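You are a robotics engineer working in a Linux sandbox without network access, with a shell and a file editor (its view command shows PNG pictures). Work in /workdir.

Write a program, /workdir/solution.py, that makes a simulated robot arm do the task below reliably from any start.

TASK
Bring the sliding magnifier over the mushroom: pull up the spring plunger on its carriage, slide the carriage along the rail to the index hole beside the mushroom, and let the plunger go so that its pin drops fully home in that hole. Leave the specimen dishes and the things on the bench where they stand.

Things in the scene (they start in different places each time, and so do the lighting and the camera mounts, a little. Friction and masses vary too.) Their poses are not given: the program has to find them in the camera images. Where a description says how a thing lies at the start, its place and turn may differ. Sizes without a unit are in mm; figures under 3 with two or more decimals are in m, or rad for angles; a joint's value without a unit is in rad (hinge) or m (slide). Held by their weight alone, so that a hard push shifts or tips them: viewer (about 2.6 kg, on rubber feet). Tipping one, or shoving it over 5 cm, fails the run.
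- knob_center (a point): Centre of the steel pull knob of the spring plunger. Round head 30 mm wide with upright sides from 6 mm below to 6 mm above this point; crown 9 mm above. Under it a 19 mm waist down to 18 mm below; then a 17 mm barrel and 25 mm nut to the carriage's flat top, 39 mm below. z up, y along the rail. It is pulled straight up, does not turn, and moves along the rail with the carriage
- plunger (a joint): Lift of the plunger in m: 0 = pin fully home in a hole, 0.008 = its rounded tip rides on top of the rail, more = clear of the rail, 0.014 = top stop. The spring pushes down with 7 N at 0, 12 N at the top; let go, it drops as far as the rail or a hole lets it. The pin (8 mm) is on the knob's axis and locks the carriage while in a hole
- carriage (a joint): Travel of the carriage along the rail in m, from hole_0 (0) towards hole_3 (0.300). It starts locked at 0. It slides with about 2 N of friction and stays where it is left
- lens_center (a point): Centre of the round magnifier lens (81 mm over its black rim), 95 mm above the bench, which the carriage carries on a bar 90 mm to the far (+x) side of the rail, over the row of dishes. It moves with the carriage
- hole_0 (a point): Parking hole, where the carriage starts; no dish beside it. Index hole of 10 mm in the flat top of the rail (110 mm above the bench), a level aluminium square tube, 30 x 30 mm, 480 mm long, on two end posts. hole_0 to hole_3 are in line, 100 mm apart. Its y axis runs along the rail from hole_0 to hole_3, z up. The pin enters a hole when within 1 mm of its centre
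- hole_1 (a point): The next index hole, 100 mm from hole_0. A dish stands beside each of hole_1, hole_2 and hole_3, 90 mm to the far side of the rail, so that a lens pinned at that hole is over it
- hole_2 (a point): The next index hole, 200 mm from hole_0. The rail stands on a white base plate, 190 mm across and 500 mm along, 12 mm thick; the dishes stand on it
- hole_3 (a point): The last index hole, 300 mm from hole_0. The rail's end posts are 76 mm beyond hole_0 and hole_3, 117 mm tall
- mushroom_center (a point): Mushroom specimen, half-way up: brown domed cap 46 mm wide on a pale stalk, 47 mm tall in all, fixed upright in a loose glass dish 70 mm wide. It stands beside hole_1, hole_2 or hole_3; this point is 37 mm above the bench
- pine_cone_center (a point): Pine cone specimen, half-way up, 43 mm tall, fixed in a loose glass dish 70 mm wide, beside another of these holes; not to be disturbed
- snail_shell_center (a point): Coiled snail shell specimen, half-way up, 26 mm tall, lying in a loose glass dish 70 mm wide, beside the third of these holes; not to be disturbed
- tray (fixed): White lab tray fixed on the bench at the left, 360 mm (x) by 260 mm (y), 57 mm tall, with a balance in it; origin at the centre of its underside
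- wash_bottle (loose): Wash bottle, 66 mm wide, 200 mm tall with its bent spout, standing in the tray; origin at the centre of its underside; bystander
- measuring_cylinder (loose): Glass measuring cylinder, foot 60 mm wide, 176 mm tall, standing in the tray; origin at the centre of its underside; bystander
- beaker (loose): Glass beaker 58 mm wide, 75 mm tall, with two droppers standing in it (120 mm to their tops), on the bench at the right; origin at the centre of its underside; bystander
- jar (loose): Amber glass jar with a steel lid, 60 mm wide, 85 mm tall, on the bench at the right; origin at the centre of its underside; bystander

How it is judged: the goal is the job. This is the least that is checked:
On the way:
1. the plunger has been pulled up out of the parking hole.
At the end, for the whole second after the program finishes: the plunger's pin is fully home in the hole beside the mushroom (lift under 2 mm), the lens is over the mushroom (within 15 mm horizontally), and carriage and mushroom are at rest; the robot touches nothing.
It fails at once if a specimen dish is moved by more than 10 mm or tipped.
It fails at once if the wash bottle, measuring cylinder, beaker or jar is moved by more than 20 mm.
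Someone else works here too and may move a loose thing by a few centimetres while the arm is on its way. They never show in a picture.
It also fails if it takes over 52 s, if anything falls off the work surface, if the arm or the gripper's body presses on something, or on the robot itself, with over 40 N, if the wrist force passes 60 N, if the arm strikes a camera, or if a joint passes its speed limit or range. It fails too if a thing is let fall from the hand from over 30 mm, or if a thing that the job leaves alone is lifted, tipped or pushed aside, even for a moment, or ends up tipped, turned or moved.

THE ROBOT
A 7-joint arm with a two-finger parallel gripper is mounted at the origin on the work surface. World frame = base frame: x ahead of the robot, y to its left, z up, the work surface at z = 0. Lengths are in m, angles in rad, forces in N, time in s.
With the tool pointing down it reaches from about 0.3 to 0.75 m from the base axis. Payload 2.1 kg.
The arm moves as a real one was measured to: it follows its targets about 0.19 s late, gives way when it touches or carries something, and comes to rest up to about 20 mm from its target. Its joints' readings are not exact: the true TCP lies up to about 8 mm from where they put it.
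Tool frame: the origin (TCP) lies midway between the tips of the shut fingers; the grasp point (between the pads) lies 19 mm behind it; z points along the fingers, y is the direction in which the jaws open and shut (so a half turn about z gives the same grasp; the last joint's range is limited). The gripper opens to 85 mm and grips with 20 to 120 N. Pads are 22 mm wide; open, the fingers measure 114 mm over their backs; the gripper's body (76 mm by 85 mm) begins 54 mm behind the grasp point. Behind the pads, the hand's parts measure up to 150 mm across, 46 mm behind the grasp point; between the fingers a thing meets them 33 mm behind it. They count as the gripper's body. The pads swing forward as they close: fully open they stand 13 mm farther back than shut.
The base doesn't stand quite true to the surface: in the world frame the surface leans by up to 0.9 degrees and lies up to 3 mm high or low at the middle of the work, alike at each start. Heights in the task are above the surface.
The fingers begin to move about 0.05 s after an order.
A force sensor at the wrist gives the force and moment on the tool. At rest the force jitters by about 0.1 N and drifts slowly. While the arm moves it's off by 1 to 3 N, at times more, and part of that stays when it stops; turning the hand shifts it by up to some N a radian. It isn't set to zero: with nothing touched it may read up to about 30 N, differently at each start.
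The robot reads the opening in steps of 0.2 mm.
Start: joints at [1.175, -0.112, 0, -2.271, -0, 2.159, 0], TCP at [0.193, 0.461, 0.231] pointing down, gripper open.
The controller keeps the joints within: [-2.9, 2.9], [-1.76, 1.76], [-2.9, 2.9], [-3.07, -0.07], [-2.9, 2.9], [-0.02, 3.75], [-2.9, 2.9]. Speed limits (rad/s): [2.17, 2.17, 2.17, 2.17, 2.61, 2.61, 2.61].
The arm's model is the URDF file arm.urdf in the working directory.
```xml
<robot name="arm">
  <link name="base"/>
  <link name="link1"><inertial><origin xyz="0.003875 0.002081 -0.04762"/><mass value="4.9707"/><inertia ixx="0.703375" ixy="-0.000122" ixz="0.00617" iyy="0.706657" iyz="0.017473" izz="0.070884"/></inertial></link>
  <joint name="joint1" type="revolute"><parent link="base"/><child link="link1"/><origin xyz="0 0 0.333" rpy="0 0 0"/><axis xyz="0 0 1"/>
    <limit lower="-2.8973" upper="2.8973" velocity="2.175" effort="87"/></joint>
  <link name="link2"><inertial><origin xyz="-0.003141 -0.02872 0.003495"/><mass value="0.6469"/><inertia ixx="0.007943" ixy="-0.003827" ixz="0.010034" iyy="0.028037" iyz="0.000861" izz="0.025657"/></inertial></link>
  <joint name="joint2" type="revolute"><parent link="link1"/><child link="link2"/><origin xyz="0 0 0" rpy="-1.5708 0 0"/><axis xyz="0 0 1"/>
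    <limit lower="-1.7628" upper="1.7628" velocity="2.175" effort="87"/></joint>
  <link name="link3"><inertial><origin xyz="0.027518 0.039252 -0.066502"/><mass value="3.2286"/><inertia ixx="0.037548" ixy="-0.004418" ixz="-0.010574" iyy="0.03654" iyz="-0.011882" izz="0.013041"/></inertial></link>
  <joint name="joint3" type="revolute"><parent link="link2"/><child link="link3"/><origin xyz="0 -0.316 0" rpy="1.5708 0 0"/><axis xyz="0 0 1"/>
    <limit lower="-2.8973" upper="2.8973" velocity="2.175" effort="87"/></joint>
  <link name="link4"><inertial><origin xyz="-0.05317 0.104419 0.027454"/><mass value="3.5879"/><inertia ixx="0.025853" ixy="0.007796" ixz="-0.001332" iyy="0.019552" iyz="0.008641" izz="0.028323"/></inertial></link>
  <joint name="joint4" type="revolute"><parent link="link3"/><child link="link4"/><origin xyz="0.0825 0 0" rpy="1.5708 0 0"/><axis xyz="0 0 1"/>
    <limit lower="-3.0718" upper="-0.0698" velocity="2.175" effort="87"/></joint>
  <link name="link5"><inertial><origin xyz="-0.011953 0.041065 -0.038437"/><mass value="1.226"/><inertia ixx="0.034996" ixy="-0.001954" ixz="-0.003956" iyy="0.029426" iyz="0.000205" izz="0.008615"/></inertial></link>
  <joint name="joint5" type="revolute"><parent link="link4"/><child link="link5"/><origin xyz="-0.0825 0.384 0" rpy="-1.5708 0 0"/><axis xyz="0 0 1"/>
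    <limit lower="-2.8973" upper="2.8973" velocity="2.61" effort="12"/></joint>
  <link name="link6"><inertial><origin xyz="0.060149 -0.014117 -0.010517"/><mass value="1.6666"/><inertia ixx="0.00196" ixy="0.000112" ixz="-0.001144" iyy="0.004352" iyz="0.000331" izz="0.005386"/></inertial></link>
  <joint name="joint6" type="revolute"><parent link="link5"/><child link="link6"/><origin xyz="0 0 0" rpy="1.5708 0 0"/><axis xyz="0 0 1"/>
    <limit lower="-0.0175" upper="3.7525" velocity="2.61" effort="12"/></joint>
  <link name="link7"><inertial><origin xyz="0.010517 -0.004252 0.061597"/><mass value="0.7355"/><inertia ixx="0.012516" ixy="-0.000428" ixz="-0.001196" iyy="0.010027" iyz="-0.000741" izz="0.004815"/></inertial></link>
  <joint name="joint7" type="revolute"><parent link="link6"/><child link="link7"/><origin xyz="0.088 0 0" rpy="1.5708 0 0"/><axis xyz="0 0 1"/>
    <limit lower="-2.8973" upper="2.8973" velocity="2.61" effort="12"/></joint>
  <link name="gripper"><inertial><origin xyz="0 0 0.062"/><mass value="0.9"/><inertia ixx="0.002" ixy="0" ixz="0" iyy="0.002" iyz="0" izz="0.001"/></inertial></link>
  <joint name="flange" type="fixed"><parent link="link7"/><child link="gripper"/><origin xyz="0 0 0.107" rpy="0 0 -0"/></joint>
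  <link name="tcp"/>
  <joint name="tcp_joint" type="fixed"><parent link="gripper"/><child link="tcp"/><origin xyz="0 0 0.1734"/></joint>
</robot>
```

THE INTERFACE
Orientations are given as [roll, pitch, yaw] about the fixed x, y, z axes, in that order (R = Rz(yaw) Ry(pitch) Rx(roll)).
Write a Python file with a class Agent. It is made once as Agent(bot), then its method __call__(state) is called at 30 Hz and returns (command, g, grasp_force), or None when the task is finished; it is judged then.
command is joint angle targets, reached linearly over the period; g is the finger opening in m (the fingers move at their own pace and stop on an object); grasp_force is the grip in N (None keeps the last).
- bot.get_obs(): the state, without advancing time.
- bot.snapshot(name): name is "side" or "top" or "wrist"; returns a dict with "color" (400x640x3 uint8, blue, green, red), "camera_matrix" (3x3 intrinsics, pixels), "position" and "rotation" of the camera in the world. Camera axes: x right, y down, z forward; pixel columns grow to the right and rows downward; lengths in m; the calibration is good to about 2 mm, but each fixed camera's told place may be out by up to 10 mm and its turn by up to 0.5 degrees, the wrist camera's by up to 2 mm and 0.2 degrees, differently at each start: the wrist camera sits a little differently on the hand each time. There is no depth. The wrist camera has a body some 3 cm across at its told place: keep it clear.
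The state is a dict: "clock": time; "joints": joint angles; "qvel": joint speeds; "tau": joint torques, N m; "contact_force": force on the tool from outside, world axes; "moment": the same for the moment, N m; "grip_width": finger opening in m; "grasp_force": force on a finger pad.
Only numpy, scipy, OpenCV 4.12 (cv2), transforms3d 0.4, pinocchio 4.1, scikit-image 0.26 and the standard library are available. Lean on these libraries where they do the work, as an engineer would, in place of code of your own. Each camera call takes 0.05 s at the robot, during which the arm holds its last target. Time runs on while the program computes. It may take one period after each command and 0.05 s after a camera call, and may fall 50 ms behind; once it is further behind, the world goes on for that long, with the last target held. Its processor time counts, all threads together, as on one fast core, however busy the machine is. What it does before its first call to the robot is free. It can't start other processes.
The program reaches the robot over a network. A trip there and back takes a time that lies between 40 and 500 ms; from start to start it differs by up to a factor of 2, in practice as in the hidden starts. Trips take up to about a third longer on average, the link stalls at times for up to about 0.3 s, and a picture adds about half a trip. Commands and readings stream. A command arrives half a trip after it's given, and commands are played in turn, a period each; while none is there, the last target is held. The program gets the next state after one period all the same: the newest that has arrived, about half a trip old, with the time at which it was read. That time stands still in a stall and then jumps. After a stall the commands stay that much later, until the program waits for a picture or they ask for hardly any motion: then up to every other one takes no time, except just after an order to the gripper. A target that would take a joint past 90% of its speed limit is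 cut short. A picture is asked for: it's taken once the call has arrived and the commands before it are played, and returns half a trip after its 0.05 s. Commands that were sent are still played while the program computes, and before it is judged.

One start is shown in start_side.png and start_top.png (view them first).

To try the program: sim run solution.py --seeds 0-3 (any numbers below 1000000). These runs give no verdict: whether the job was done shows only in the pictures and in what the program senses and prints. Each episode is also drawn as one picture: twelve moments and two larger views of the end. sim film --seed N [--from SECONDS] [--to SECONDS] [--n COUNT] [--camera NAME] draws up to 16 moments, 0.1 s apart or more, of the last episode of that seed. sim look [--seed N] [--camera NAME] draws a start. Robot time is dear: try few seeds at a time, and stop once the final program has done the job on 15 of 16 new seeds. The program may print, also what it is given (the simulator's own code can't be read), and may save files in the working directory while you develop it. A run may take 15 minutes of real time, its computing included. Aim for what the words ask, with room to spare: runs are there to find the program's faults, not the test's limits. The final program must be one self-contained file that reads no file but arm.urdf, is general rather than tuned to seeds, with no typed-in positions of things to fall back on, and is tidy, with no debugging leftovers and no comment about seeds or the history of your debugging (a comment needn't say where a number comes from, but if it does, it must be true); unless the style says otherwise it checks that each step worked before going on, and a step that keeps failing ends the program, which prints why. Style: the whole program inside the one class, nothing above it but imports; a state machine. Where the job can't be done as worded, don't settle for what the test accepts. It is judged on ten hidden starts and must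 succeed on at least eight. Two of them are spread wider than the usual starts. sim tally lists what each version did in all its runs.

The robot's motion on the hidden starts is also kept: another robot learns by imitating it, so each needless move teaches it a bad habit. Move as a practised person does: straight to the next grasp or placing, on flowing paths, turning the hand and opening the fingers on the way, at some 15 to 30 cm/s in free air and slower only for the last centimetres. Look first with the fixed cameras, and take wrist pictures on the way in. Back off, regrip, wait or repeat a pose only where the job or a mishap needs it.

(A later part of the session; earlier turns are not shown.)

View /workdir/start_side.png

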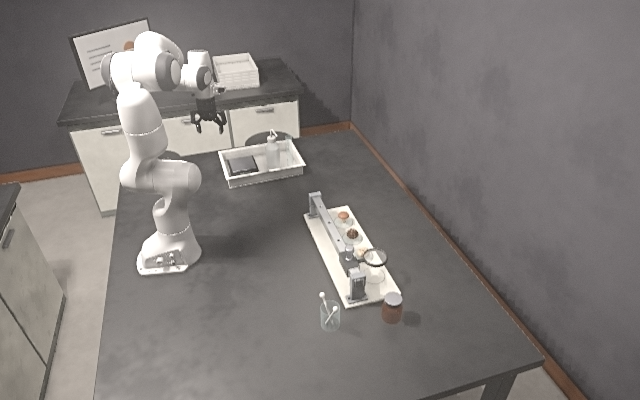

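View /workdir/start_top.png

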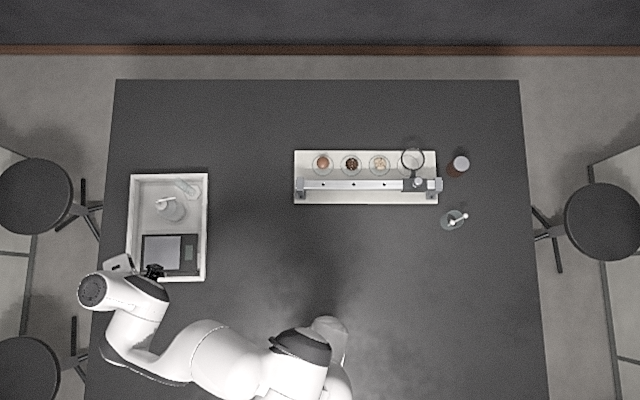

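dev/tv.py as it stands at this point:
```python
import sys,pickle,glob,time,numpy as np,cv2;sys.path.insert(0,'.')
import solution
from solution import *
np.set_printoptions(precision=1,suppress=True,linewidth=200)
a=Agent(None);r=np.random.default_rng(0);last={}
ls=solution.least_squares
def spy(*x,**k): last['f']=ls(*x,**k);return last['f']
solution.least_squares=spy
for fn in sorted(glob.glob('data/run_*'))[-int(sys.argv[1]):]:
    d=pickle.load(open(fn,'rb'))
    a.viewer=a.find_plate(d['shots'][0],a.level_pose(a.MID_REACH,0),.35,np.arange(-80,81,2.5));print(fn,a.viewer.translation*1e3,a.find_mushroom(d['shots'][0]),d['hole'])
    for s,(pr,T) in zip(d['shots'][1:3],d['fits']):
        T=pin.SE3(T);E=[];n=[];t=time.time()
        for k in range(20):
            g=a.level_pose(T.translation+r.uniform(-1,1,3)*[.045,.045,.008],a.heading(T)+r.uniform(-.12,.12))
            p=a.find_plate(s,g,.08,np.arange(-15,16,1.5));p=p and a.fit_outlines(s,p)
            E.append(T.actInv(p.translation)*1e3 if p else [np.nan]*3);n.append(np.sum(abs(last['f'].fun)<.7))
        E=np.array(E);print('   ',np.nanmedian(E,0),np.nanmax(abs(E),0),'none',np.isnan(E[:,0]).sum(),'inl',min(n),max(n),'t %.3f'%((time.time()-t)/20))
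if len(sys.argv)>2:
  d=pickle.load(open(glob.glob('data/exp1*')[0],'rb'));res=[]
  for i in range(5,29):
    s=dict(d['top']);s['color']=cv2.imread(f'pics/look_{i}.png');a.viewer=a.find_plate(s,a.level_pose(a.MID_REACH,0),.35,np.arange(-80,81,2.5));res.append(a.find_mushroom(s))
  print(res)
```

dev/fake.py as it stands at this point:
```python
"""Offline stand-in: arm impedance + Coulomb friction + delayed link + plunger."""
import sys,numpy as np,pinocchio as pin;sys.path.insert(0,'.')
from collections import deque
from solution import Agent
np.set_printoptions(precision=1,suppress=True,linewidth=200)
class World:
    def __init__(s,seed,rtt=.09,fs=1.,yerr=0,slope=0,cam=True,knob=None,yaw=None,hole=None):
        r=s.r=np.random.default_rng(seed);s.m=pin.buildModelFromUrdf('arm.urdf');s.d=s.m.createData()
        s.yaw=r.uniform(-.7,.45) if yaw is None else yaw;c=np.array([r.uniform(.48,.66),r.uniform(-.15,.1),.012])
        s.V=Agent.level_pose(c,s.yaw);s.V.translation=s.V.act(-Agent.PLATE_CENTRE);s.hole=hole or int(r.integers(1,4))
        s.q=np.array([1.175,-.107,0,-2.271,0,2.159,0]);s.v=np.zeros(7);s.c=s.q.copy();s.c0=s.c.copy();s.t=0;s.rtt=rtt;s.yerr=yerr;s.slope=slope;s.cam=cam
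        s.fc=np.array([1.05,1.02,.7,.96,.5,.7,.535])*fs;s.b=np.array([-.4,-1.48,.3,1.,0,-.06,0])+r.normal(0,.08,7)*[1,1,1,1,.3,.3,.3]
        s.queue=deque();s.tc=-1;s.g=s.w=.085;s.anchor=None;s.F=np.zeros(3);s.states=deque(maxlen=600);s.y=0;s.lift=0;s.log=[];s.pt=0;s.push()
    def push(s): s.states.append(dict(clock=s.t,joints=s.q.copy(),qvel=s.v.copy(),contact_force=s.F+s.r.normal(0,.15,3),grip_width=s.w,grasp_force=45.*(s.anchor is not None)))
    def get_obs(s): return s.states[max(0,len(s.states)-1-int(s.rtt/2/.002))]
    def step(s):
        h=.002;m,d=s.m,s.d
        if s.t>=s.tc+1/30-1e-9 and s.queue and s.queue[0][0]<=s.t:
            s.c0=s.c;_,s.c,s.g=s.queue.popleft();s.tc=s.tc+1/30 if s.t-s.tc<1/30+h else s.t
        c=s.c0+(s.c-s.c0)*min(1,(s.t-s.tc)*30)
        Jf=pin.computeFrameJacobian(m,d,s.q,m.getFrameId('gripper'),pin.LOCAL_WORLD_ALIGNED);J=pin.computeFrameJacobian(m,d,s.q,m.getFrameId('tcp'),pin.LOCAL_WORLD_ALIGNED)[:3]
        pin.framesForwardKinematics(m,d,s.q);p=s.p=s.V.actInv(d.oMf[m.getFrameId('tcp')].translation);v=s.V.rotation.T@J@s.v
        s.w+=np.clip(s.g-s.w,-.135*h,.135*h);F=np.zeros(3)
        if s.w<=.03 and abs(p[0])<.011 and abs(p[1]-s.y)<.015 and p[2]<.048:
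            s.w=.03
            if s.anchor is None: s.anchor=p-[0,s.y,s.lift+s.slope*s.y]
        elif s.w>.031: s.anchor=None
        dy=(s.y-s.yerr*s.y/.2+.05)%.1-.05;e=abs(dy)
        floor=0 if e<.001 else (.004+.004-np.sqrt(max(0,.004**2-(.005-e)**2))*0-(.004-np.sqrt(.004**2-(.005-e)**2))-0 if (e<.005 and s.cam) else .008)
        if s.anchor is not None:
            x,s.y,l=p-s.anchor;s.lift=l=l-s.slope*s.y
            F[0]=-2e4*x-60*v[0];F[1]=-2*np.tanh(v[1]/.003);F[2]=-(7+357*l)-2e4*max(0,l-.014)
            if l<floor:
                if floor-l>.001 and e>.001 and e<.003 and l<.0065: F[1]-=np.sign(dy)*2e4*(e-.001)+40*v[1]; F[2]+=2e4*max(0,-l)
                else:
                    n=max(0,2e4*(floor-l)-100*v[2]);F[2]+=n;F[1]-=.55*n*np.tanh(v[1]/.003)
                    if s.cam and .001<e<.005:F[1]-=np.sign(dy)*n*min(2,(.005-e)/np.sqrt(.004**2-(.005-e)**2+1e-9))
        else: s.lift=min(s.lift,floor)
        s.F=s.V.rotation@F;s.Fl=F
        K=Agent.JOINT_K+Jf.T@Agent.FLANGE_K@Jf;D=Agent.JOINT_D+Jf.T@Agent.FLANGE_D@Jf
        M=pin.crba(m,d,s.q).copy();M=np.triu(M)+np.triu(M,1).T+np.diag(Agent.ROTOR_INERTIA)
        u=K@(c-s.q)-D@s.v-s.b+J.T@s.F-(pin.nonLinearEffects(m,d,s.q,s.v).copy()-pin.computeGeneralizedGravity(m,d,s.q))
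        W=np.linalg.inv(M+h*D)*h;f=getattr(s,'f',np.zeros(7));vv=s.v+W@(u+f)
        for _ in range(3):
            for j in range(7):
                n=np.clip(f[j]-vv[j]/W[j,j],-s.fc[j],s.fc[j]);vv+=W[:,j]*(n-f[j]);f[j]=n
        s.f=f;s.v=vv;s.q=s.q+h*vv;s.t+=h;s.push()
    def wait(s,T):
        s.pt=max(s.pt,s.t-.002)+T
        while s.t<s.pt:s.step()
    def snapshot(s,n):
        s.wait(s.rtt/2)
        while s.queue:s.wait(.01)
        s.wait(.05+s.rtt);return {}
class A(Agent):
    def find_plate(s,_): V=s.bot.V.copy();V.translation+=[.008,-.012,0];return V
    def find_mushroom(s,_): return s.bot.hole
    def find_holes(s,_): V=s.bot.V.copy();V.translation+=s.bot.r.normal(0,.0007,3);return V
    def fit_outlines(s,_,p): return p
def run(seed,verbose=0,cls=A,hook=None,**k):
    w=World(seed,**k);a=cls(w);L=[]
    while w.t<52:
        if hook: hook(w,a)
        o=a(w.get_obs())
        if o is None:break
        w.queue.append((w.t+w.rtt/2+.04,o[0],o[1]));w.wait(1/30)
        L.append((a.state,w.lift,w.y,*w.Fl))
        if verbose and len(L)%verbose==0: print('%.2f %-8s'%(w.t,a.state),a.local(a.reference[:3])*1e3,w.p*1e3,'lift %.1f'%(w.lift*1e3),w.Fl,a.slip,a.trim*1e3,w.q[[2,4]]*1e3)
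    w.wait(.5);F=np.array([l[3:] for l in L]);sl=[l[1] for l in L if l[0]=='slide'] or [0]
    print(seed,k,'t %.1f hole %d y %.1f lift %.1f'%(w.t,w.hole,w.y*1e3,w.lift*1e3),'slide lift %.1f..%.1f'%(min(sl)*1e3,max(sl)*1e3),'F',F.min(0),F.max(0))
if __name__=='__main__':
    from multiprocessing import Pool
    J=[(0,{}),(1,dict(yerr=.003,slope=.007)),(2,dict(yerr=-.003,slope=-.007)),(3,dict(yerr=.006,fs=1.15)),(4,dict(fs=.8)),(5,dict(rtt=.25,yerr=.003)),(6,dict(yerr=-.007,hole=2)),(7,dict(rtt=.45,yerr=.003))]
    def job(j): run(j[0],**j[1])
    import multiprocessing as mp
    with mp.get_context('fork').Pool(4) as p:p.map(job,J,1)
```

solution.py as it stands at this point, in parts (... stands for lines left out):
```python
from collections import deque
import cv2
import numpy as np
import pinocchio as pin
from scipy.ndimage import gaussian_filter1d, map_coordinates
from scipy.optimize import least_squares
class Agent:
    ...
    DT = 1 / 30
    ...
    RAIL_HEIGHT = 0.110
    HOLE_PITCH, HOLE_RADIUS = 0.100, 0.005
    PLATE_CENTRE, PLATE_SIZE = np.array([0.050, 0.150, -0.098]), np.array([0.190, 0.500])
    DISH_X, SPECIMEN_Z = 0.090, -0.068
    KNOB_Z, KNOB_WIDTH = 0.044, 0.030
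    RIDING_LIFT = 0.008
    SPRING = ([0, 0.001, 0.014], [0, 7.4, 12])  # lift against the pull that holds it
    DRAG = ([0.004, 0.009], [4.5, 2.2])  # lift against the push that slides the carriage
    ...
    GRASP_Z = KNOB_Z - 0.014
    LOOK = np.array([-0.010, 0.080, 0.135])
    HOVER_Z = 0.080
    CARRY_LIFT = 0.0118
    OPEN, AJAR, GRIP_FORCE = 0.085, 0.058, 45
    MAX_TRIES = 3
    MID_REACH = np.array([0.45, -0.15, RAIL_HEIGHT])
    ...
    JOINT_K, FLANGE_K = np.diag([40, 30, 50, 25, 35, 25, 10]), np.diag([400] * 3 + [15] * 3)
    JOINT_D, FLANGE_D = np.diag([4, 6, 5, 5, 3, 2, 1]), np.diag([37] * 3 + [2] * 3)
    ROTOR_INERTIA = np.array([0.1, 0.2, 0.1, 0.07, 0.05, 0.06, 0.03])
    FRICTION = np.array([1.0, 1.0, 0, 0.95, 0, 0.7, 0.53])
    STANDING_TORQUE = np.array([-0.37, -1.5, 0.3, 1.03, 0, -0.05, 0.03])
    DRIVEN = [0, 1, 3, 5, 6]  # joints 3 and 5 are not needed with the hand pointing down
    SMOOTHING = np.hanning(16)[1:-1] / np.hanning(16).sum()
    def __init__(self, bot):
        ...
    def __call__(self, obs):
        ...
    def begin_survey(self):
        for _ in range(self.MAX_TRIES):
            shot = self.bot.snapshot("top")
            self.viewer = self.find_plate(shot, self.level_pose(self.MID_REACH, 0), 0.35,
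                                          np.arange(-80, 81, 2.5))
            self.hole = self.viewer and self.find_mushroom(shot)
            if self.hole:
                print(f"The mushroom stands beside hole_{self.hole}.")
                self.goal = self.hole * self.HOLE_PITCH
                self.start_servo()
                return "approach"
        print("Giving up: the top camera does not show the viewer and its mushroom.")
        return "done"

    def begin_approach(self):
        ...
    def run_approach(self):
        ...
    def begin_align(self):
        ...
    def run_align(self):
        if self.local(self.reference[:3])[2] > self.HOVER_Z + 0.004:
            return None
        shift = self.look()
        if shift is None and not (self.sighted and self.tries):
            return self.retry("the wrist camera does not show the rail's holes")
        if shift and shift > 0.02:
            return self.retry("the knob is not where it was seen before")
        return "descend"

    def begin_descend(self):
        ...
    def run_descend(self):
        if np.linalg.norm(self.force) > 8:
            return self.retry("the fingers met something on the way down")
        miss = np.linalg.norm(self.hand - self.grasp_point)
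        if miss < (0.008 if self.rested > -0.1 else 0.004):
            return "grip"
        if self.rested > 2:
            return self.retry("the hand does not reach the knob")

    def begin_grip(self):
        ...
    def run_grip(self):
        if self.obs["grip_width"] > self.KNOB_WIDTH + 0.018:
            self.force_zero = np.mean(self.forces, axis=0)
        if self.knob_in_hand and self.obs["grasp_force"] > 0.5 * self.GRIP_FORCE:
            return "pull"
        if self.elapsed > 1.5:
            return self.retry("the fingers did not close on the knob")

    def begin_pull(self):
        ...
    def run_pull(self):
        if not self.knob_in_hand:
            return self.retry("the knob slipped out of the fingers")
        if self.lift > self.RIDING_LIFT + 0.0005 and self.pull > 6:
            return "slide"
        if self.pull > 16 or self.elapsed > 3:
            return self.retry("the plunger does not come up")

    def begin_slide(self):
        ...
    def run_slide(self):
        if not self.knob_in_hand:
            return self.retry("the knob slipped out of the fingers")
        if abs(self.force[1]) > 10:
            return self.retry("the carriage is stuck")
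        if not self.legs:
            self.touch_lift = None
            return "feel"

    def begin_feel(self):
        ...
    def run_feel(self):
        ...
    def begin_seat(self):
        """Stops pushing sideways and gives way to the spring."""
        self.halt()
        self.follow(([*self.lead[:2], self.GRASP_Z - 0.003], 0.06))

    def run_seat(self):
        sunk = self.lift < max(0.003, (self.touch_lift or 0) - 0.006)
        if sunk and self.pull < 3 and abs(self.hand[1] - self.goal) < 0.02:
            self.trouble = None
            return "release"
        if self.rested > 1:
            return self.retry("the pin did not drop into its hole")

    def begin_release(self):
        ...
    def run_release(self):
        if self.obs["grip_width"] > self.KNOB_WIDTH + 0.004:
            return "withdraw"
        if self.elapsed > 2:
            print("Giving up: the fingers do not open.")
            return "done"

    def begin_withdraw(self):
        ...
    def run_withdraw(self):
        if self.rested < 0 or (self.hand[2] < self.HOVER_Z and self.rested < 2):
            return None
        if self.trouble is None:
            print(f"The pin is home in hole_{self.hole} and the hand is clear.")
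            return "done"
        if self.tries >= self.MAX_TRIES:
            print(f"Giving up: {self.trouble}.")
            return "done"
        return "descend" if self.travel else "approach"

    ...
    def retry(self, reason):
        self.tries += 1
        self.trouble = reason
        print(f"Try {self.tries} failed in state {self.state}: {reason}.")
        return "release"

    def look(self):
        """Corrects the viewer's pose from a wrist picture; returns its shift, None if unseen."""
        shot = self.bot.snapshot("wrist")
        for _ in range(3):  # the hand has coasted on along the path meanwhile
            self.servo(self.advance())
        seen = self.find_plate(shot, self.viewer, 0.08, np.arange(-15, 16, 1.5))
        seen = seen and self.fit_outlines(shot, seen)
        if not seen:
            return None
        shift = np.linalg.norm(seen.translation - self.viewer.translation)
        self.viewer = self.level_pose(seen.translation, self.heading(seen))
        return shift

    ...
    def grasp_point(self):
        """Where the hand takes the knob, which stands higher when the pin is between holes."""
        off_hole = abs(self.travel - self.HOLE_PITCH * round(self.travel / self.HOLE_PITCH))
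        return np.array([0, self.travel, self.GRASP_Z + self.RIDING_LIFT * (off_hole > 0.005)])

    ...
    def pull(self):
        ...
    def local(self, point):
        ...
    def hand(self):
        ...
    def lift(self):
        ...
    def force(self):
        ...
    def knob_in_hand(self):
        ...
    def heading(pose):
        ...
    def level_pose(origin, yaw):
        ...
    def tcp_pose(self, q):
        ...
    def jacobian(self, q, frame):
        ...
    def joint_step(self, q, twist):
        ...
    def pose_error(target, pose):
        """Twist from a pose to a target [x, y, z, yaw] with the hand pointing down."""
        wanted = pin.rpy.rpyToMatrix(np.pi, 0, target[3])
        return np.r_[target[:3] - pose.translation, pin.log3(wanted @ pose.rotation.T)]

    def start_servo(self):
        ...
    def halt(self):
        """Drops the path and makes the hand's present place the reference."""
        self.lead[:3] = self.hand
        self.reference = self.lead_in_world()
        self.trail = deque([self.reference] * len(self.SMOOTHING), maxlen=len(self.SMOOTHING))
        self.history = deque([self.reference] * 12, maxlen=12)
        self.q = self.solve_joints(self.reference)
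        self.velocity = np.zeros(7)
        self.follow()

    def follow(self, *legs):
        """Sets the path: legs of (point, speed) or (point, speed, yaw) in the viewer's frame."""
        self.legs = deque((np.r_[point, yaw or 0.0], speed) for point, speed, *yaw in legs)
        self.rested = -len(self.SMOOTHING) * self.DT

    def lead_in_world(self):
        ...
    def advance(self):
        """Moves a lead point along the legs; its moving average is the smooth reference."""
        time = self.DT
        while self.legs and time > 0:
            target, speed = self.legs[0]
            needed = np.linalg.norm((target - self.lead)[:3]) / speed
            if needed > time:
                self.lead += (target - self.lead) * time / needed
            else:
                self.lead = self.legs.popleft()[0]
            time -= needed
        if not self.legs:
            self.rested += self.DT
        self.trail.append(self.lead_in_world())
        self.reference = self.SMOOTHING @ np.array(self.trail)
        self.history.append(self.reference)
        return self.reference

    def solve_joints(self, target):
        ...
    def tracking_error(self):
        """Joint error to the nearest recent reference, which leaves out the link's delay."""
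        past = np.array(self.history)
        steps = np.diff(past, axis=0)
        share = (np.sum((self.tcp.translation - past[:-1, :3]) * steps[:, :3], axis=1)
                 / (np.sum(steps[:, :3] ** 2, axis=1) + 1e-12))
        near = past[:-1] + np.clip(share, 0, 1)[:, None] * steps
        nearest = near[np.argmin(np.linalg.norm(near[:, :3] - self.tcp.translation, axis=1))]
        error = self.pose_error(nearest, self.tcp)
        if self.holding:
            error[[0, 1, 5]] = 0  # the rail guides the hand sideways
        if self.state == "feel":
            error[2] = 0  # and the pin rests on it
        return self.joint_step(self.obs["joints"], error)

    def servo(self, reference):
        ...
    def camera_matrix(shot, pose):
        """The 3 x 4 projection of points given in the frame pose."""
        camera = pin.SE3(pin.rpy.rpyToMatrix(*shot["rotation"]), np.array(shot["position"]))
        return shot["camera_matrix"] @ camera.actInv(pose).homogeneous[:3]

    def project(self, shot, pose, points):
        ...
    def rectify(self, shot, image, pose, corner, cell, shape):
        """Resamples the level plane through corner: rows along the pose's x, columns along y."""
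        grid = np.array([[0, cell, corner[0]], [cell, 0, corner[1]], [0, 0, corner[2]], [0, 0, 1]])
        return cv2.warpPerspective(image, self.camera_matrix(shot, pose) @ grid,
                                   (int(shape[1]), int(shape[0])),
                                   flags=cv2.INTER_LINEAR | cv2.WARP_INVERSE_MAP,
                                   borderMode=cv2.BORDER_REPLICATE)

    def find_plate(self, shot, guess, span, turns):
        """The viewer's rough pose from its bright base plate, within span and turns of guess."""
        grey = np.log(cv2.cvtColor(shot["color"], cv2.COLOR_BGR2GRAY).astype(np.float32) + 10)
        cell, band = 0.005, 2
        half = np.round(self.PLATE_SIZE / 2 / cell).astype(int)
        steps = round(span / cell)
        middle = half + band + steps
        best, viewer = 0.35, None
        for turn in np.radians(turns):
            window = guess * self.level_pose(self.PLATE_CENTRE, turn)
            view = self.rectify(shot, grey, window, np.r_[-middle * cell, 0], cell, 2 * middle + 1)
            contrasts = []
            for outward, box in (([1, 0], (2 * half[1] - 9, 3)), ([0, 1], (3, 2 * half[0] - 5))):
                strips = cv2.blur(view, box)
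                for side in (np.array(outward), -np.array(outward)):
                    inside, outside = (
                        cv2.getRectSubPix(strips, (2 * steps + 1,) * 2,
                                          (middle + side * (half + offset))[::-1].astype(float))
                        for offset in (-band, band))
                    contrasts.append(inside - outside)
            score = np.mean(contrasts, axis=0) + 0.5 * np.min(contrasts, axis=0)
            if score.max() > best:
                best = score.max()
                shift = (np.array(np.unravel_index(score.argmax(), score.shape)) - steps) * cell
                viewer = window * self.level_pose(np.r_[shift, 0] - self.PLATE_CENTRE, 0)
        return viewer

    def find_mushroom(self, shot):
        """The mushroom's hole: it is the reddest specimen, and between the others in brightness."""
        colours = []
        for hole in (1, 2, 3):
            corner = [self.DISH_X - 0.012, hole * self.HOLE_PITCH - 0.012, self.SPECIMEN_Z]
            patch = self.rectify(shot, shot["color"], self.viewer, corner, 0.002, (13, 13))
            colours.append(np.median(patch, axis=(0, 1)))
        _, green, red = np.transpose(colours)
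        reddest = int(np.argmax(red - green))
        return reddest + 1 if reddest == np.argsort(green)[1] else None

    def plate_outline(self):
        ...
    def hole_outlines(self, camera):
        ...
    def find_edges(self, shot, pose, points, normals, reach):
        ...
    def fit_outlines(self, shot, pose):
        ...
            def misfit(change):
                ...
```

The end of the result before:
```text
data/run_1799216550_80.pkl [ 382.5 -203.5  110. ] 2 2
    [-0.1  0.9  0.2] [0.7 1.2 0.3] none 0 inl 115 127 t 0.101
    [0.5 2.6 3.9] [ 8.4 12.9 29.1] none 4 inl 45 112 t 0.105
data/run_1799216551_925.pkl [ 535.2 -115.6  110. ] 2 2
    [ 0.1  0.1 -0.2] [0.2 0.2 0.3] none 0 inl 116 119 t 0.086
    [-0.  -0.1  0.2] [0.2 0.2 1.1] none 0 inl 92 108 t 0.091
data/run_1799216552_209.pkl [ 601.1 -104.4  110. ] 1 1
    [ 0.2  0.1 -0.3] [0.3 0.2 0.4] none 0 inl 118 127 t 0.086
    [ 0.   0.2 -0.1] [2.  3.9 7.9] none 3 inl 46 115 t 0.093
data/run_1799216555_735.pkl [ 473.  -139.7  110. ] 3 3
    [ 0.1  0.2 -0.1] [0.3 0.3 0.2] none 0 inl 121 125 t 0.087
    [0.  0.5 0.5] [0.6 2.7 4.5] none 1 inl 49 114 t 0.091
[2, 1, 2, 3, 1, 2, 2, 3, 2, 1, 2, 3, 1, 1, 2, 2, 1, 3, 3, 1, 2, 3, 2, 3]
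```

```bash
cd /workdir; cat > solution.py <<'E'
from collections import deque
from itertools import permutations

import cv2
import numpy as np
import pinocchio as pin
from scipy.ndimage import gaussian_filter1d, map_coordinates
from scipy.optimize import least_squares
from skimage.feature import peak_local_max


class Agent:
    """Brings the magnifier over the mushroom by the knob of its spring plunger.

    States: survey > approach > align > descend > grip > pull > slide > feel > seat > release >
    withdraw. A state that fails goes to release, and after withdraw the job is tried again.
    Each state has a begin_ and a run_ method; both return the next state, or None to stay.

    Paths are laid out in the viewer's frame: origin at hole_0 on the top of the rail, y along
    the rail, x towards the dishes, z up. The jaws close along the rail.
    """

    DT = 1 / 30
    MAX_TRIES = 3

    # The viewer, in its own frame.
    RAIL_HEIGHT = 0.110
    HOLE_PITCH, HOLE_RADIUS = 0.100, 0.005
    PLATE_CENTRE, PLATE_SIZE = np.array([0.050, 0.150, -0.098]), np.array([0.190, 0.500])
    DISH_X, SPECIMEN_Z = 0.090, -0.068
    KNOB_Z, KNOB_WIDTH = 0.044, 0.030
    RIDING_LIFT = 0.008
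    SPRING = ([0, 0.001, 0.014], [0, 8, 12.6])  # lift, and the pull that holds the plunger there
    DRAG = ([0.004, 0.009], [4.2, 2.4])  # lift, and the push that slides the carriage

    # The hand's way through that frame.
    LOOK = np.array([-0.010, 0.080, 0.135])
    HOVER_Z = 0.080
    GRASP_Z = KNOB_Z - 0.014
    CARRY_LIFT = 0.0118  # between the rail and the top stop: a hard pull would raise the viewer
    OPEN, AJAR, GRIP_FORCE = 0.085, 0.058, 45

    # The arm's impedance, friction and standing torque, matched to its logged motion.
    JOINT_K, FLANGE_K = np.diag([40, 30, 50, 25, 35, 25, 10]), np.diag([400] * 3 + [15] * 3)
    JOINT_D, FLANGE_D = np.diag([4, 6, 5, 5, 3, 2, 1]), np.diag([37] * 3 + [2] * 3)
    ROTOR_INERTIA = np.array([0.1, 0.2, 0.1, 0.07, 0.05, 0.06, 0.03])
    FRICTION = np.array([1.0, 1.0, 0, 0.95, 0, 0.7, 0.53])
    STANDING_TORQUE = np.array([-0.37, -1.5, 0.3, 1.03, 0, -0.05, 0.03])
    DRIVEN = [0, 1, 3, 5, 6]  # joints 3 and 5 are not needed with the hand pointing down
    SMOOTHING = np.hanning(16)[1:-1] / np.hanning(16).sum()

    def __init__(self, bot):
        self.bot = bot
        self.model = pin.buildModelFromUrdf("arm.urdf")
        self.data = self.model.createData()
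        self.tcp_id = self.model.getFrameId("tcp")
        self.flange_id = self.model.getFrameId("gripper")
        self.state = None
        self.tries = 0
        self.trouble = None
        self.travel = 0.0
        self.holding = False
        self.opening = self.OPEN
        self.forces = deque(maxlen=3)
        self.force_zero = np.zeros(3)

    def __call__(self, obs):
        self.obs = obs
        self.tcp = self.tcp_pose(obs["joints"])
        self.forces.append(obs["contact_force"])
        following = getattr(self, "run_" + self.state)() if self.state else "survey"
        while following and following != "done":
            self.state, self.elapsed = following, 0.0
            following = getattr(self, "begin_" + following)()
        if following == "done":
            return None
        self.elapsed += self.DT
        return self.servo(self.advance()), self.opening, self.GRIP_FORCE

    # ------------------------------------------------------------------ states

    def begin_survey(self):
        """Searches all that the arm can reach ahead of it for the viewer, then its dishes."""
        middle = self.level_pose([0.45, -self.PLATE_CENTRE[1], self.RAIL_HEIGHT], 0)
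        for _ in range(self.MAX_TRIES):
            shot = self.bot.snapshot("top")
            self.viewer = self.find_plate(shot, middle, 0.35, np.arange(-80, 81, 2.5))
            self.hole = self.viewer and self.find_mushroom(shot)
            if self.hole:
                print(f"The mushroom stands beside hole_{self.hole}.")
                self.goal = self.hole * self.HOLE_PITCH
                self.start_servo()
                return "approach"
        print("Giving up: the top camera does not show the viewer and its mushroom.")
        return "done"

    def begin_approach(self):
        self.sighted = False
        crest = (self.lead[:3] + self.LOOK) / 2 + [0, 0, 0.015]
        self.follow((crest, 0.28, 0.4 * self.lead[3]), (self.LOOK, 0.28),
                    ([0, 0, self.HOVER_Z], 0.15))

    def run_approach(self):
        if np.linalg.norm(self.local(self.reference[:3]) - self.LOOK) < 0.025 or not self.legs:
            self.sighted = self.look() is not None
            return "align"

    def begin_align(self):
        self.follow(([0, 0, self.HOVER_Z], 0.13), ([0, 0, self.HOVER_Z - 0.02], 0.07))

    def run_align(self):
        if self.local(self.reference[:3])[2] > self.HOVER_Z + 0.004:
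            return None
        shift = self.look()
        if shift is None and not (self.sighted and self.tries):
            return self.retry("the wrist camera does not show the viewer")
        if shift and shift > 0.02:
            return self.retry("the knob is not where it was seen before")
        return "descend"

    def begin_descend(self):
        self.zero_force()
        self.opening = self.AJAR
        self.follow((self.grasp_point, 0.07))

    def run_descend(self):
        if np.linalg.norm(self.force) > 8:
            return self.retry("the fingers met something on the way down")
        miss = self.hand - self.grasp_point
        if np.hypot(*miss[:2]) < 0.006 and abs(miss[2]) < 0.008:
            return "grip"
        if self.rested > 2:
            return self.retry("the hand does not reach the knob")

    def begin_grip(self):
        self.opening = 0.0

    def run_grip(self):
        if self.obs["grip_width"] > self.KNOB_WIDTH + 0.018:
            self.zero_force()
        if self.knob_in_hand and self.obs["grasp_force"] > 0.5 * self.GRIP_FORCE:
            return "pull"
        if self.elapsed > 1.5:
            return self.retry("the fingers did not close on the knob")

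    def begin_pull(self):
        # The gripped knob places the viewer better than the camera does.
        self.viewer.translation += self.viewer.rotation @ (self.hand - self.grasp_point)
        self.holding = True
        self.halt()
        self.follow(([0, self.travel, self.GRASP_Z + self.CARRY_LIFT], 0.06))

    def run_pull(self):
        if not self.knob_in_hand:
            return self.retry("the knob slipped out of the fingers")
        if self.pull > 16 or self.elapsed > 3:
            return self.retry("the plunger does not come up")
        if self.lift > self.RIDING_LIFT - 0.001 and self.pull > 6 and not self.legs:
            return "slide"

    def begin_slide(self):
        end = self.goal - 0.002
        stops = np.minimum([self.travel + 0.006, max(end - 0.011, self.travel), end], end)
        self.follow(*[([0, y, self.GRASP_Z + self.CARRY_LIFT], speed)
                      for y, speed in zip(stops, (0.05, 0.15, 0.05))])

    def run_slide(self):
        if not self.knob_in_hand:
            return self.retry("the knob slipped out of the fingers")
        if abs(self.force[1]) > 10:
            return self.retry("the carriage is stuck")
        if not self.legs:
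            return "feel"

    def begin_feel(self):
        """Eases the pin down at the hole's near edge and carries on until it drops."""
        self.carried_pull = self.pull
        self.touch_lift = None
        z = self.GRASP_Z + 0.0015
        self.follow(([0, self.goal + 0.001, z], 0.045), ([0, self.goal + 0.020, z], 0.014),
                    ([0, self.goal - 0.020, z], 0.014))

    def run_feel(self):
        if not self.knob_in_hand:
            return self.retry("the knob slipped out of the fingers")
        if self.touch_lift is None and self.pull < self.carried_pull - 4:
            self.touch_lift = self.lift
        dropping = self.lift < (0.005 if self.touch_lift is None else self.touch_lift - 0.0018)
        if dropping or abs(self.force[1]) > 10 or self.rested > 0.5:
            return "seat"

    def begin_seat(self):
        """Stops pushing sideways and gives way to the spring."""
        self.halt(height=self.lead[2])
        self.follow(([*self.lead[:2], self.GRASP_Z - 0.002], 0.06))

    def run_seat(self):
        sunk = self.lift < max(0.003, (self.touch_lift or 0) - 0.006)
        if sunk and self.pull < 3 and abs(self.hand[1] - self.goal) < 0.02:
            self.trouble = None
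            return "release"
        if self.rested > 1.2:
            return self.retry("the pin did not drop into its hole")

    def begin_release(self):
        if self.holding:
            self.travel = self.hand[1] if self.hand[1] > 0.006 else 0.0
        self.holding = False
        self.opening = self.OPEN
        self.halt()

    def run_release(self):
        if self.obs["grip_width"] > self.KNOB_WIDTH and self.obs["grasp_force"] < 5:
            return "withdraw"
        if self.elapsed > 2:
            print("Giving up: the fingers do not open.")
            return "done"

    def begin_withdraw(self):
        self.follow(([*self.lead[:2], max(self.lead[2], self.HOVER_Z + 0.015)], 0.18))

    def run_withdraw(self):
        if self.rested < 0:
            return None
        if self.hand[2] < self.HOVER_Z - 0.015:
            if self.rested < 2:
                return None
            print("Giving up: the hand does not come clear of the knob.")
        elif self.trouble is None:
            print(f"The pin is home in hole_{self.hole} and the hand is clear.")
        elif self.tries >= self.MAX_TRIES:
            print(f"Giving up: {self.trouble}.")
        else:
            return "descend" if self.travel else "approach"
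        return "done"

    # ------------------------------------------------------------------ helpers of the states

    def retry(self, reason):
        self.tries += 1
        self.trouble = reason
        print(f"Try {self.tries} failed in state {self.state}: {reason}.")
        return "release"

    def look(self):
        """Corrects the viewer's pose from a wrist picture; returns its shift, None if unseen."""
        shot = self.bot.snapshot("wrist")
        for _ in range(3):  # the hand has coasted on along the path meanwhile
            self.servo(self.advance())
        seen = self.locate(shot)
        if not seen:
            return None
        shift = np.linalg.norm(seen.translation - self.viewer.translation)
        self.viewer = self.level_pose(seen.translation, self.heading(seen))
        return shift

    def zero_force(self):
        self.force_zero = np.mean(self.forces, axis=0)

    def local(self, point):
        return self.viewer.actInv(point)

    @property
    def grasp_point(self):
        """Where the hand takes the knob, which stands higher when the pin is between holes."""
        off_hole = abs(self.travel - self.HOLE_PITCH * round(self.travel / self.HOLE_PITCH))
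        return np.array([0, self.travel, self.GRASP_Z + self.RIDING_LIFT * (off_hole > 0.007)])

    @property
    def hand(self):
        return self.local(self.tcp.translation)

    @property
    def lift(self):
        return self.hand[2] - self.GRASP_Z

    @property
    def force(self):
        return self.viewer.rotation.T @ (np.mean(self.forces, axis=0) - self.force_zero)

    @property
    def pull(self):
        return -self.force[2]

    @property
    def knob_in_hand(self):
        return -0.006 < self.obs["grip_width"] - self.KNOB_WIDTH < 0.002

    @staticmethod
    def heading(pose):
        return np.arctan2(pose.rotation[1, 0], pose.rotation[0, 0])

    @staticmethod
    def level_pose(origin, yaw):
        return pin.SE3(pin.rpy.rpyToMatrix(0, 0, yaw), np.array(origin, float))

    # ------------------------------------------------------------------ motion

    def tcp_pose(self, q):
        pin.framesForwardKinematics(self.model, self.data, q)
        return self.data.oMf[self.tcp_id].copy()

    def jacobian(self, q, frame):
        return pin.computeFrameJacobian(self.model, self.data, q, frame, pin.LOCAL_WORLD_ALIGNED)

    def joint_step(self, q, twist):
        step = np.zeros(7)
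        jacobian = self.jacobian(q, self.tcp_id)[:, self.DRIVEN]
        step[self.DRIVEN] = np.linalg.lstsq(jacobian, twist, rcond=0.01)[0]
        return step

    @staticmethod
    def pose_error(target, pose):
        """Twist from a pose to a target [x, y, z, yaw] with the hand pointing down."""
        wanted = pin.rpy.rpyToMatrix(np.pi, 0, target[3])
        return np.r_[target[:3] - pose.translation, pin.log3(wanted @ pose.rotation.T)]

    def solve_joints(self, target):
        q = self.q.copy()
        for _ in range(3):
            q += self.joint_step(q, self.pose_error(target, self.tcp_pose(q)))
        return q

    def start_servo(self):
        self.q = self.obs["joints"].copy()
        self.trim = np.zeros(7)
        self.slip = np.zeros(7)
        self.lead = np.r_[self.hand, self.heading(self.tcp) - self.heading(self.viewer)]
        self.halt()

    def halt(self, height=None):
        """Drops the path and makes the hand's present place the reference."""
        self.lead[:3] = self.hand
        if height is not None:
            self.lead[2] = height
        self.reference = self.lead_in_world()
        self.trail = deque([self.reference] * len(self.SMOOTHING), maxlen=len(self.SMOOTHING))
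        self.history = deque([self.reference] * 12, maxlen=12)
        self.q = self.solve_joints(self.reference)
        self.velocity = np.zeros(7)
        self.follow()

    def follow(self, *legs):
        """Sets the path: legs of (point, speed) or (point, speed, yaw) in the viewer's frame."""
        self.legs = deque((np.r_[point, yaw or 0.0], speed) for point, speed, *yaw in legs)
        self.rested = -len(self.SMOOTHING) * self.DT

    def lead_in_world(self):
        return np.r_[self.viewer.act(self.lead[:3]), self.lead[3] + self.heading(self.viewer)]

    def advance(self):
        """Moves a lead point along the legs; its moving average is the smooth reference."""
        time = self.DT
        while self.legs and time > 0:
            target, speed = self.legs[0]
            needed = np.linalg.norm((target - self.lead)[:3]) / speed
            if needed > time:
                self.lead += (target - self.lead) * time / needed
            else:
                self.lead = self.legs.popleft()[0]
            time -= needed
        if not self.legs:
            self.rested += self.DT
        self.trail.append(self.lead_in_world())
        self.reference = self.SMOOTHING @ np.array(self.trail)
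        self.history.append(self.reference)
        return self.reference

    def tracking_error(self):
        """Joint error to the nearest recent reference, which leaves out the link's delay."""
        past = np.array(self.history)
        steps = np.diff(past, axis=0)
        share = (np.sum((self.tcp.translation - past[:-1, :3]) * steps[:, :3], axis=1)
                 / (np.sum(steps[:, :3] ** 2, axis=1) + 1e-12))
        near = past[:-1] + np.clip(share, 0, 1)[:, None] * steps
        nearest = near[np.argmin(np.linalg.norm(near[:, :3] - self.tcp.translation, axis=1))]
        error = self.pose_error(nearest, self.tcp)
        if self.holding:
            error[[0, 1, 5]] = 0  # the rail guides the hand sideways
        if self.state == "feel":
            error[2] = 0  # and the pin rests on it
        return self.joint_step(self.obs["joints"], error)

    def servo(self, reference):
        """Joint targets, offset so that the soft arm makes the torque the reference needs."""
        q = self.solve_joints(reference)
        velocity = (q - self.q) / self.DT
        acceleration = (velocity - self.velocity) / self.DT
        self.q, self.velocity = q, velocity

        error = self.tracking_error()
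        self.trim = np.clip(self.trim + 0.8 * self.DT * error, -0.012, 0.012)
        self.slip += 0.5 * (np.tanh((velocity + 5 * error) / 0.010) - self.slip)
        flange = self.jacobian(q, self.flange_id)
        stiffness = self.JOINT_K + flange.T @ self.FLANGE_K @ flange
        damping = self.JOINT_D + flange.T @ self.FLANGE_D @ flange
        torque = (pin.rnea(self.model, self.data, q, velocity, acceleration).copy()
                  - pin.computeGeneralizedGravity(self.model, self.data, q)
                  + self.ROTOR_INERTIA * acceleration + damping @ velocity
                  + 0.9 * self.FRICTION * self.slip + self.STANDING_TORQUE)
        if self.holding:
            jacobian = self.jacobian(q, self.tcp_id)[:3]
            along = self.viewer.rotation[:, 1]
            lift = self.local(reference[:3])[2] - self.GRASP_Z
            direction = np.tanh(along @ jacobian @ velocity / 0.005)
            load = along * direction * np.interp(lift, *self.DRAG)
            load[2] += np.interp(lift, *self.SPRING)
            torque += jacobian.T @ load
        return q + self.trim + np.linalg.solve(stiffness, torque)

    # ------------------------------------------------------------------ vision

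    @staticmethod
    def camera_matrix(shot, pose):
        """The 3 x 4 projection of points given in the frame pose."""
        camera = pin.SE3(pin.rpy.rpyToMatrix(*shot["rotation"]), np.array(shot["position"]))
        return shot["camera_matrix"] @ camera.actInv(pose).homogeneous[:3]

    def project(self, shot, pose, points):
        matrix = self.camera_matrix(shot, pose)
        pixels = points @ matrix[:, :3].T + matrix[:, 3]
        return pixels[:, :2] / pixels[:, 2:]

    def rectify(self, shot, image, pose, corner, cell, shape):
        """Resamples the level plane through corner: rows along the pose's x, columns along y."""
        x, y, z = corner
        grid = np.array([[0, cell, x], [cell, 0, y], [0, 0, z], [0, 0, 1]])
        return cv2.warpPerspective(image, self.camera_matrix(shot, pose) @ grid,
                                   (int(shape[1]), int(shape[0])),
                                   flags=cv2.INTER_LINEAR | cv2.WARP_INVERSE_MAP,
                                   borderMode=cv2.BORDER_REPLICATE)

    @staticmethod
    def grey(shot):
        return cv2.cvtColor(shot["color"], cv2.COLOR_BGR2GRAY).astype(np.float32)

    def find_plate(self, shot, guess, span, turns):
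        """The viewer's rough pose from its bright base plate, within span and turns of guess."""
        image, cell, band = np.log(self.grey(shot) + 10), 0.005, 2
        half = np.round(self.PLATE_SIZE / 2 / cell).astype(int)
        steps = round(span / cell)
        middle = half + band + steps
        best, viewer = 0.35, None
        for turn in np.radians(turns):
            window = guess * self.level_pose(self.PLATE_CENTRE, turn)
            view = self.rectify(shot, image, window, np.r_[-middle * cell, 0], cell, 2 * middle + 1)
            contrasts = []
            for outward, box in (([1, 0], (2 * half[1] - 9, 3)), ([0, 1], (3, 2 * half[0] - 5))):
                strips = cv2.blur(view, box)
                for side in (np.array(outward), -np.array(outward)):
                    inside, outside = (
                        cv2.getRectSubPix(strips, (2 * steps + 1,) * 2,
                                          (middle + side * (half + offset))[::-1].astype(float))
                        for offset in (-band, band))
                    contrasts.append(inside - outside)
            score = np.mean(contrasts, axis=0) + np.min(contrasts, axis=0)
            if score.max() > best:
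                best = score.max()
                shift = (np.array(np.unravel_index(score.argmax(), score.shape)) - steps) * cell
                viewer = window * self.level_pose(np.r_[shift, 0] - self.PLATE_CENTRE, 0)
        return viewer

    def find_mushroom(self, shot):
        """The mushroom's hole: it is the reddest specimen, and between the others in brightness."""
        colours = []
        for hole in (1, 2, 3):
            corner = [self.DISH_X - 0.012, hole * self.HOLE_PITCH - 0.012, self.SPECIMEN_Z]
            patch = self.rectify(shot, shot["color"], self.viewer, corner, 0.002, (13, 13))
            colours.append(np.median(patch, axis=(0, 1)))
        _, green, red = np.transpose(colours)
        reddest = int(np.argmax(red - green))
        return reddest + 1 if reddest == np.argsort(green)[1] else None

    def locate(self, shot):
        """The viewer's pose in a wrist picture. Glare can hide the holes, but not the plate."""
        def without_holes():
            if self.sighted:
                return self.viewer
            return self.find_plate(shot, self.viewer, 0.08, np.arange(-15, 16, 1.5))

        return (self.fit_outlines(shot, self.find_holes(shot))
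                or self.fit_outlines(shot, without_holes()))

    def find_holes(self, shot):
        """The viewer's rough pose from two dark holes in the rail next to the dark carriage."""
        cell, corner = 0.001, np.array([-0.10, -0.12, 0])
        image = np.log(self.grey(shot) + 10)
        view = self.rectify(shot, image, self.viewer, corner, cell, (200, 430))
        view = cv2.GaussianBlur(view, (0, 0), 1.5)
        ring = cv2.circle(np.zeros((21, 21), np.uint8), (10, 10), 10, 1)
        spots = cv2.erode(view, ring) - view
        peaks = peak_local_max(spots, min_distance=8, threshold_abs=0.15, num_peaks=15)
        best, pair = 0.0, None
        for first, second in permutations(peaks, 2):
            step = second - first
            spacing = np.hypot(*step) * cell / self.HOLE_PITCH
            if abs(spacing - 1) > 0.1 or abs(step[0]) > step[1] / 2:
                continue
            probes = np.transpose([first + 0.5 * step, first - 0.7 * step])
            rail, carriage = map_coordinates(view, probes, order=1, mode="nearest")
            score = min(spots[tuple(first)], spots[tuple(second)]) * (rail - carriage - 0.12)
            if score > best:
                best, pair = score, np.array([first, second])
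        if pair is None:
            return None
        # The holes' spacing tells how far along the lines of sight the rail really lies.
        holes = corner + np.c_[pair * cell, [0, 0]]
        camera = self.local(np.array(shot["position"]))
        holes = camera + (holes - camera) * self.HOLE_PITCH / np.linalg.norm(holes[1] - holes[0])
        step = holes[1] - holes[0]
        return self.viewer * self.level_pose(holes[0] - step, np.arctan2(-step[0], step[1]))

    def outlines(self, camera):
        """Points on the holes' rims and the plate's edges, with normals to their bright side."""
        points, normals = [], []
        for hole in (1, 2, 3):
            # Only the near half of a rim: the far half merges with the hole's lit wall.
            centre = np.array([0, hole * self.HOLE_PITCH, 0])
            towards = camera - centre
            angles = np.arctan2(towards[1], towards[0]) + np.linspace(-1.5, 1.5, 15)
            normals.append(np.c_[np.cos(angles), np.sin(angles), np.zeros_like(angles)])
            points.append(centre + self.HOLE_RADIUS * normals[-1])
        half = np.diag(np.r_[self.PLATE_SIZE / 2, 0])
        for across, along, count in ((half[0], half[1], 36), (half[1], half[0], 20)):
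            for side in (across, -across):
                points.append(self.PLATE_CENTRE + side + 0.95 * np.linspace(-along, along, count))
                normals.append(np.tile(-side / np.linalg.norm(side), (count, 1)))
        return np.vstack(points), np.vstack(normals)

    def find_edges(self, shot, pose, reach):
        """Scans reach pixels to each side of the outlines for the sharpest dark-to-bright step."""
        points, normals = self.outlines(pose.actInv(np.array(shot["position"])))
        pixels = self.project(shot, pose, points)
        across = self.project(shot, pose, points + 0.001 * normals) - pixels
        across /= np.linalg.norm(across, axis=1, keepdims=True)
        offsets = np.linspace(-reach, reach, 10 * reach + 1)
        scans = pixels[:, None] + offsets[:, None] * across[:, None]
        profiles = map_coordinates(self.grey(shot), [scans[..., 1], scans[..., 0]],
                                   order=1, cval=np.nan)
        slopes = gaussian_filter1d(profiles, 3, order=1, mode="nearest")
        found = slopes.max(axis=1) > 0.015 * profiles.max(axis=1)
        edges = scans[np.arange(len(scans)), slopes.argmax(axis=1)]
        return points[found], across[found], edges[found]

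    def fit_outlines(self, shot, pose):
        """Refines a rough pose of the viewer on the picture's edges; None if they do not fit."""
        if not pose:
            return None
        for reach in (6, 3):
            points, across, edges = self.find_edges(shot, pose, reach)

            def misfit(change):
                trial = pose * pin.exp6(change)
                gaps = np.sum((self.project(shot, trial, points) - edges) * across, axis=1)
                return np.r_[gaps, 30 * trial.rotation[2, :2]]  # the bench is nearly level

            fit = least_squares(misfit, np.zeros(6), loss="soft_l1", f_scale=0.3, max_nfev=15)
            pose = pose * pin.exp6(fit.x)
        return pose if np.sum(np.abs(fit.fun) < 0.7) > 60 else None
E
cat > dev/tv.py <<'E'
import sys,pickle,glob,time,numpy as np,cv2;sys.path.insert(0,'.')
import solution
from solution import *
np.set_printoptions(precision=1,suppress=True,linewidth=200)
a=Agent(None);r=np.random.default_rng(0);last={}
ls=solution.least_squares
def spy(*x,**k): last['f']=ls(*x,**k);return last['f']
solution.least_squares=spy
mid=a.level_pose([.45,-.15,.11],0)
for fn in sorted(glob.glob('data/run_*'))[-int(sys.argv[1]):]:
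    d=pickle.load(open(fn,'rb'))
    a.viewer=a.find_plate(d['shots'][0],mid,.35,np.arange(-80,81,2.5));print(fn,a.viewer.translation*1e3,a.find_mushroom(d['shots'][0]),d['hole'])
    for i,(s0,(pr,T)) in enumerate(zip(d['shots'][1:3],d['fits'])):
      T=pin.SE3(T)
      for mode in ('plain','veil','noholes'):
        s=dict(s0);c=s['color'].copy()
        if mode=='veil': c=np.clip(c*.6+100+r.normal(0,2,c.shape),0,255).astype(np.uint8)
        if mode=='noholes':
            m=np.zeros(c.shape[:2],np.uint8)
            for u in a.project(s,T,np.array([[0,.1*k,0] for k in (1,2,3)])): cv2.circle(m,tuple(np.int32(u)),10,255,-1)
            c=cv2.inpaint(c,m,3,cv2.INPAINT_TELEA)
        s['color']=c;E=[];n=[];t=time.time();a.sighted=i==1
        w=.08 if (mode!='plain' and i==1) else 1
        for k in range(10):
            a.viewer=a.level_pose(T.translation+r.uniform(-1,1,3)*[.05*w,.05*w,.008 if w==1 else .003],a.heading(T)+r.uniform(-.15,.15)*w*w)
            p=a.locate(s)
            E.append(T.actInv(p.translation)*1e3 if p else [np.nan]*3);n.append(np.sum(abs(last['f'].fun)<.7))
        E=np.array(E);print('   ',i,'%-8s'%mode,np.nanmax(abs(E),0),'none',np.isnan(E[:,0]).sum(),'inl',min(n),max(n),'t %.3f'%((time.time()-t)/10),end=' |')
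      print()
E
OMP_NUM_THREADS=1 python dev/tv.py 4; sed -i 's/def find_plate(s,_)/def find_plate(s,*_)/' dev/fake.py;  OMP_NUM_THREADS=1 python dev/fake.py | grep -v "stands beside"
```

```text
data/run_1799216550_80.pkl [ 382.5 -203.5  110. ] 2 2
    0 plain    [0.2 0.2 0.5] none 0 inl 117 125 t 0.057 |    0 veil     [0.  0.1 0.5] none 0 inl 118 125 t 0.046 |    0 noholes  [1.8 2.3 2.3] none 0 inl 84 90 t 0.120 |
    1 plain    [0.  0.2 0.2] none 0 inl 112 115 t 0.045 |    1 veil     [0.1 0.2 0.2] none 0 inl 109 112 t 0.049 |    1 noholes  [ 4.9  5.  11.3] none 0 inl 72 86 t 0.072 |
data/run_1799216551_925.pkl [ 531.9 -107.2  110. ] 2 2
    0 plain    [0.1 0.1 0.2] none 0 inl 117 118 t 0.047 |    0 veil     [0.1 0.2 0.2] none 0 inl 116 117 t 0.043 |    0 noholes  [0.4 1.6 2.1] none 0 inl 85 89 t 0.106 |
    1 plain    [0.  0.1 0.2] none 0 inl 100 104 t 0.050 |    1 veil     [0.1 0.  0.2] none 0 inl 98 105 t 0.049 |    1 noholes  [1.3 2.2 4.8] none 0 inl 70 80 t 0.059 |
data/run_1799216552_209.pkl [ 601.1 -104.4  110. ] 1 1
    0 plain    [0.2 0.1 0.5] none 0 inl 126 129 t 0.060 |    0 veil     [0.1 0.1 0.5] none 0 inl 125 127 t 0.055 |    0 noholes  [4.2 1.7 8.7] none 0 inl 75 87 t 0.103 |
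    1 plain    [0.1 0.2 0.2] none 0 inl 114 115 t 0.052 |    1 veil     [0.1 0.1 0.2] none 0 inl 114 114 t 0.051 |    1 noholes  [1.  1.4 4. ] none 0 inl 80 85 t 0.059 |
data/run_1799216555_735.pkl [ 473.  -139.7  110. ] 3 3
    0 plain    [0.1 0.1 0.4] none 0 inl 122 124 t 0.052 |    0 veil     [0.1 0.1 0.3] none 0 inl 121 122 t 0.052 |    0 noholes  [0.7 1.  0.7] none 0 inl 75 82 t 0.116 |
    1 plain    [0.1 0.2 0.3] none 0 inl 113 114 t 0.056 |    1 veil     [0.  0.1 0.2] none 0 inl 112 113 t 0.047 |    1 noholes  [0.8 2.5 3.8] none 0 inl 68 83 t 0.067 |
The pin is home in hole_2 and the hand is clear.
2 {'yerr': -0.003, 'slope': -0.007} t 9.0 hole 2 y 197.9 lift -0.4 slide lift 11.1..12.8 F [ -7.9 -14.3 -11.6] [ 2.6  9.8 21.7]
The pin is home in hole_3 and the hand is clear.
4 {'fs': 0.8} t 9.6 hole 3 y 301.0 lift -0.6 slide lift 11.2..13.8 F [ -3.5 -26.7 -11.9] [1.7 2.  7.6]
The pin is home in hole_1 and the hand is clear.
0 {} t 9.0 hole 1 y 100.3 lift -0.5 slide lift 11.3..12.9 F [ -7.7  -7.4 -11.6] [ 2.3 15.8 18.8]
The pin is home in hole_2 and the hand is clear.
5 {'rtt': 0.25, 'yerr': 0.003} t 11.2 hole 2 y 204.0 lift -0.5 slide lift 11.4..12.7 F [ -8.7 -29.1 -11.5] [ 1.7  9.6 21.3]
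The pin is home in hole_3 and the hand is clear.
1 {'yerr': 0.003, 'slope': 0.007} t 10.5 hole 3 y 305.7 lift -0.6 slide lift 10.5..12.9 F [ -5.3 -42.6 -11.6] [3.3 0.5 7.3]
The pin is home in hole_3 and the hand is clear.
7 {'rtt': 0.45, 'yerr': 0.003} t 14.0 hole 3 y 305.5 lift -0.5 slide lift 8.5..12.2 F [ -5.7 -36.6 -11.4] [3.4 1.  7.3]
The pin is home in hole_3 and the hand is clear.
3 {'yerr': 0.006, 'fs': 1.15} t 10.0 hole 3 y 310.3 lift -0.4 slide lift 10.3..13.2 F [ -4.4  -8.5 -11.7] [2.7 1.3 2.5]
The pin is home in hole_2 and the hand is clear.
6 {'yerr': -0.007, 'hole': 2} t 14.8 hole 2 y 192.2 lift -0.8 slide lift 11.2..12.8 F [-14.9  -7.3 -11.6] [ 4.2  8.7 34.3]
```

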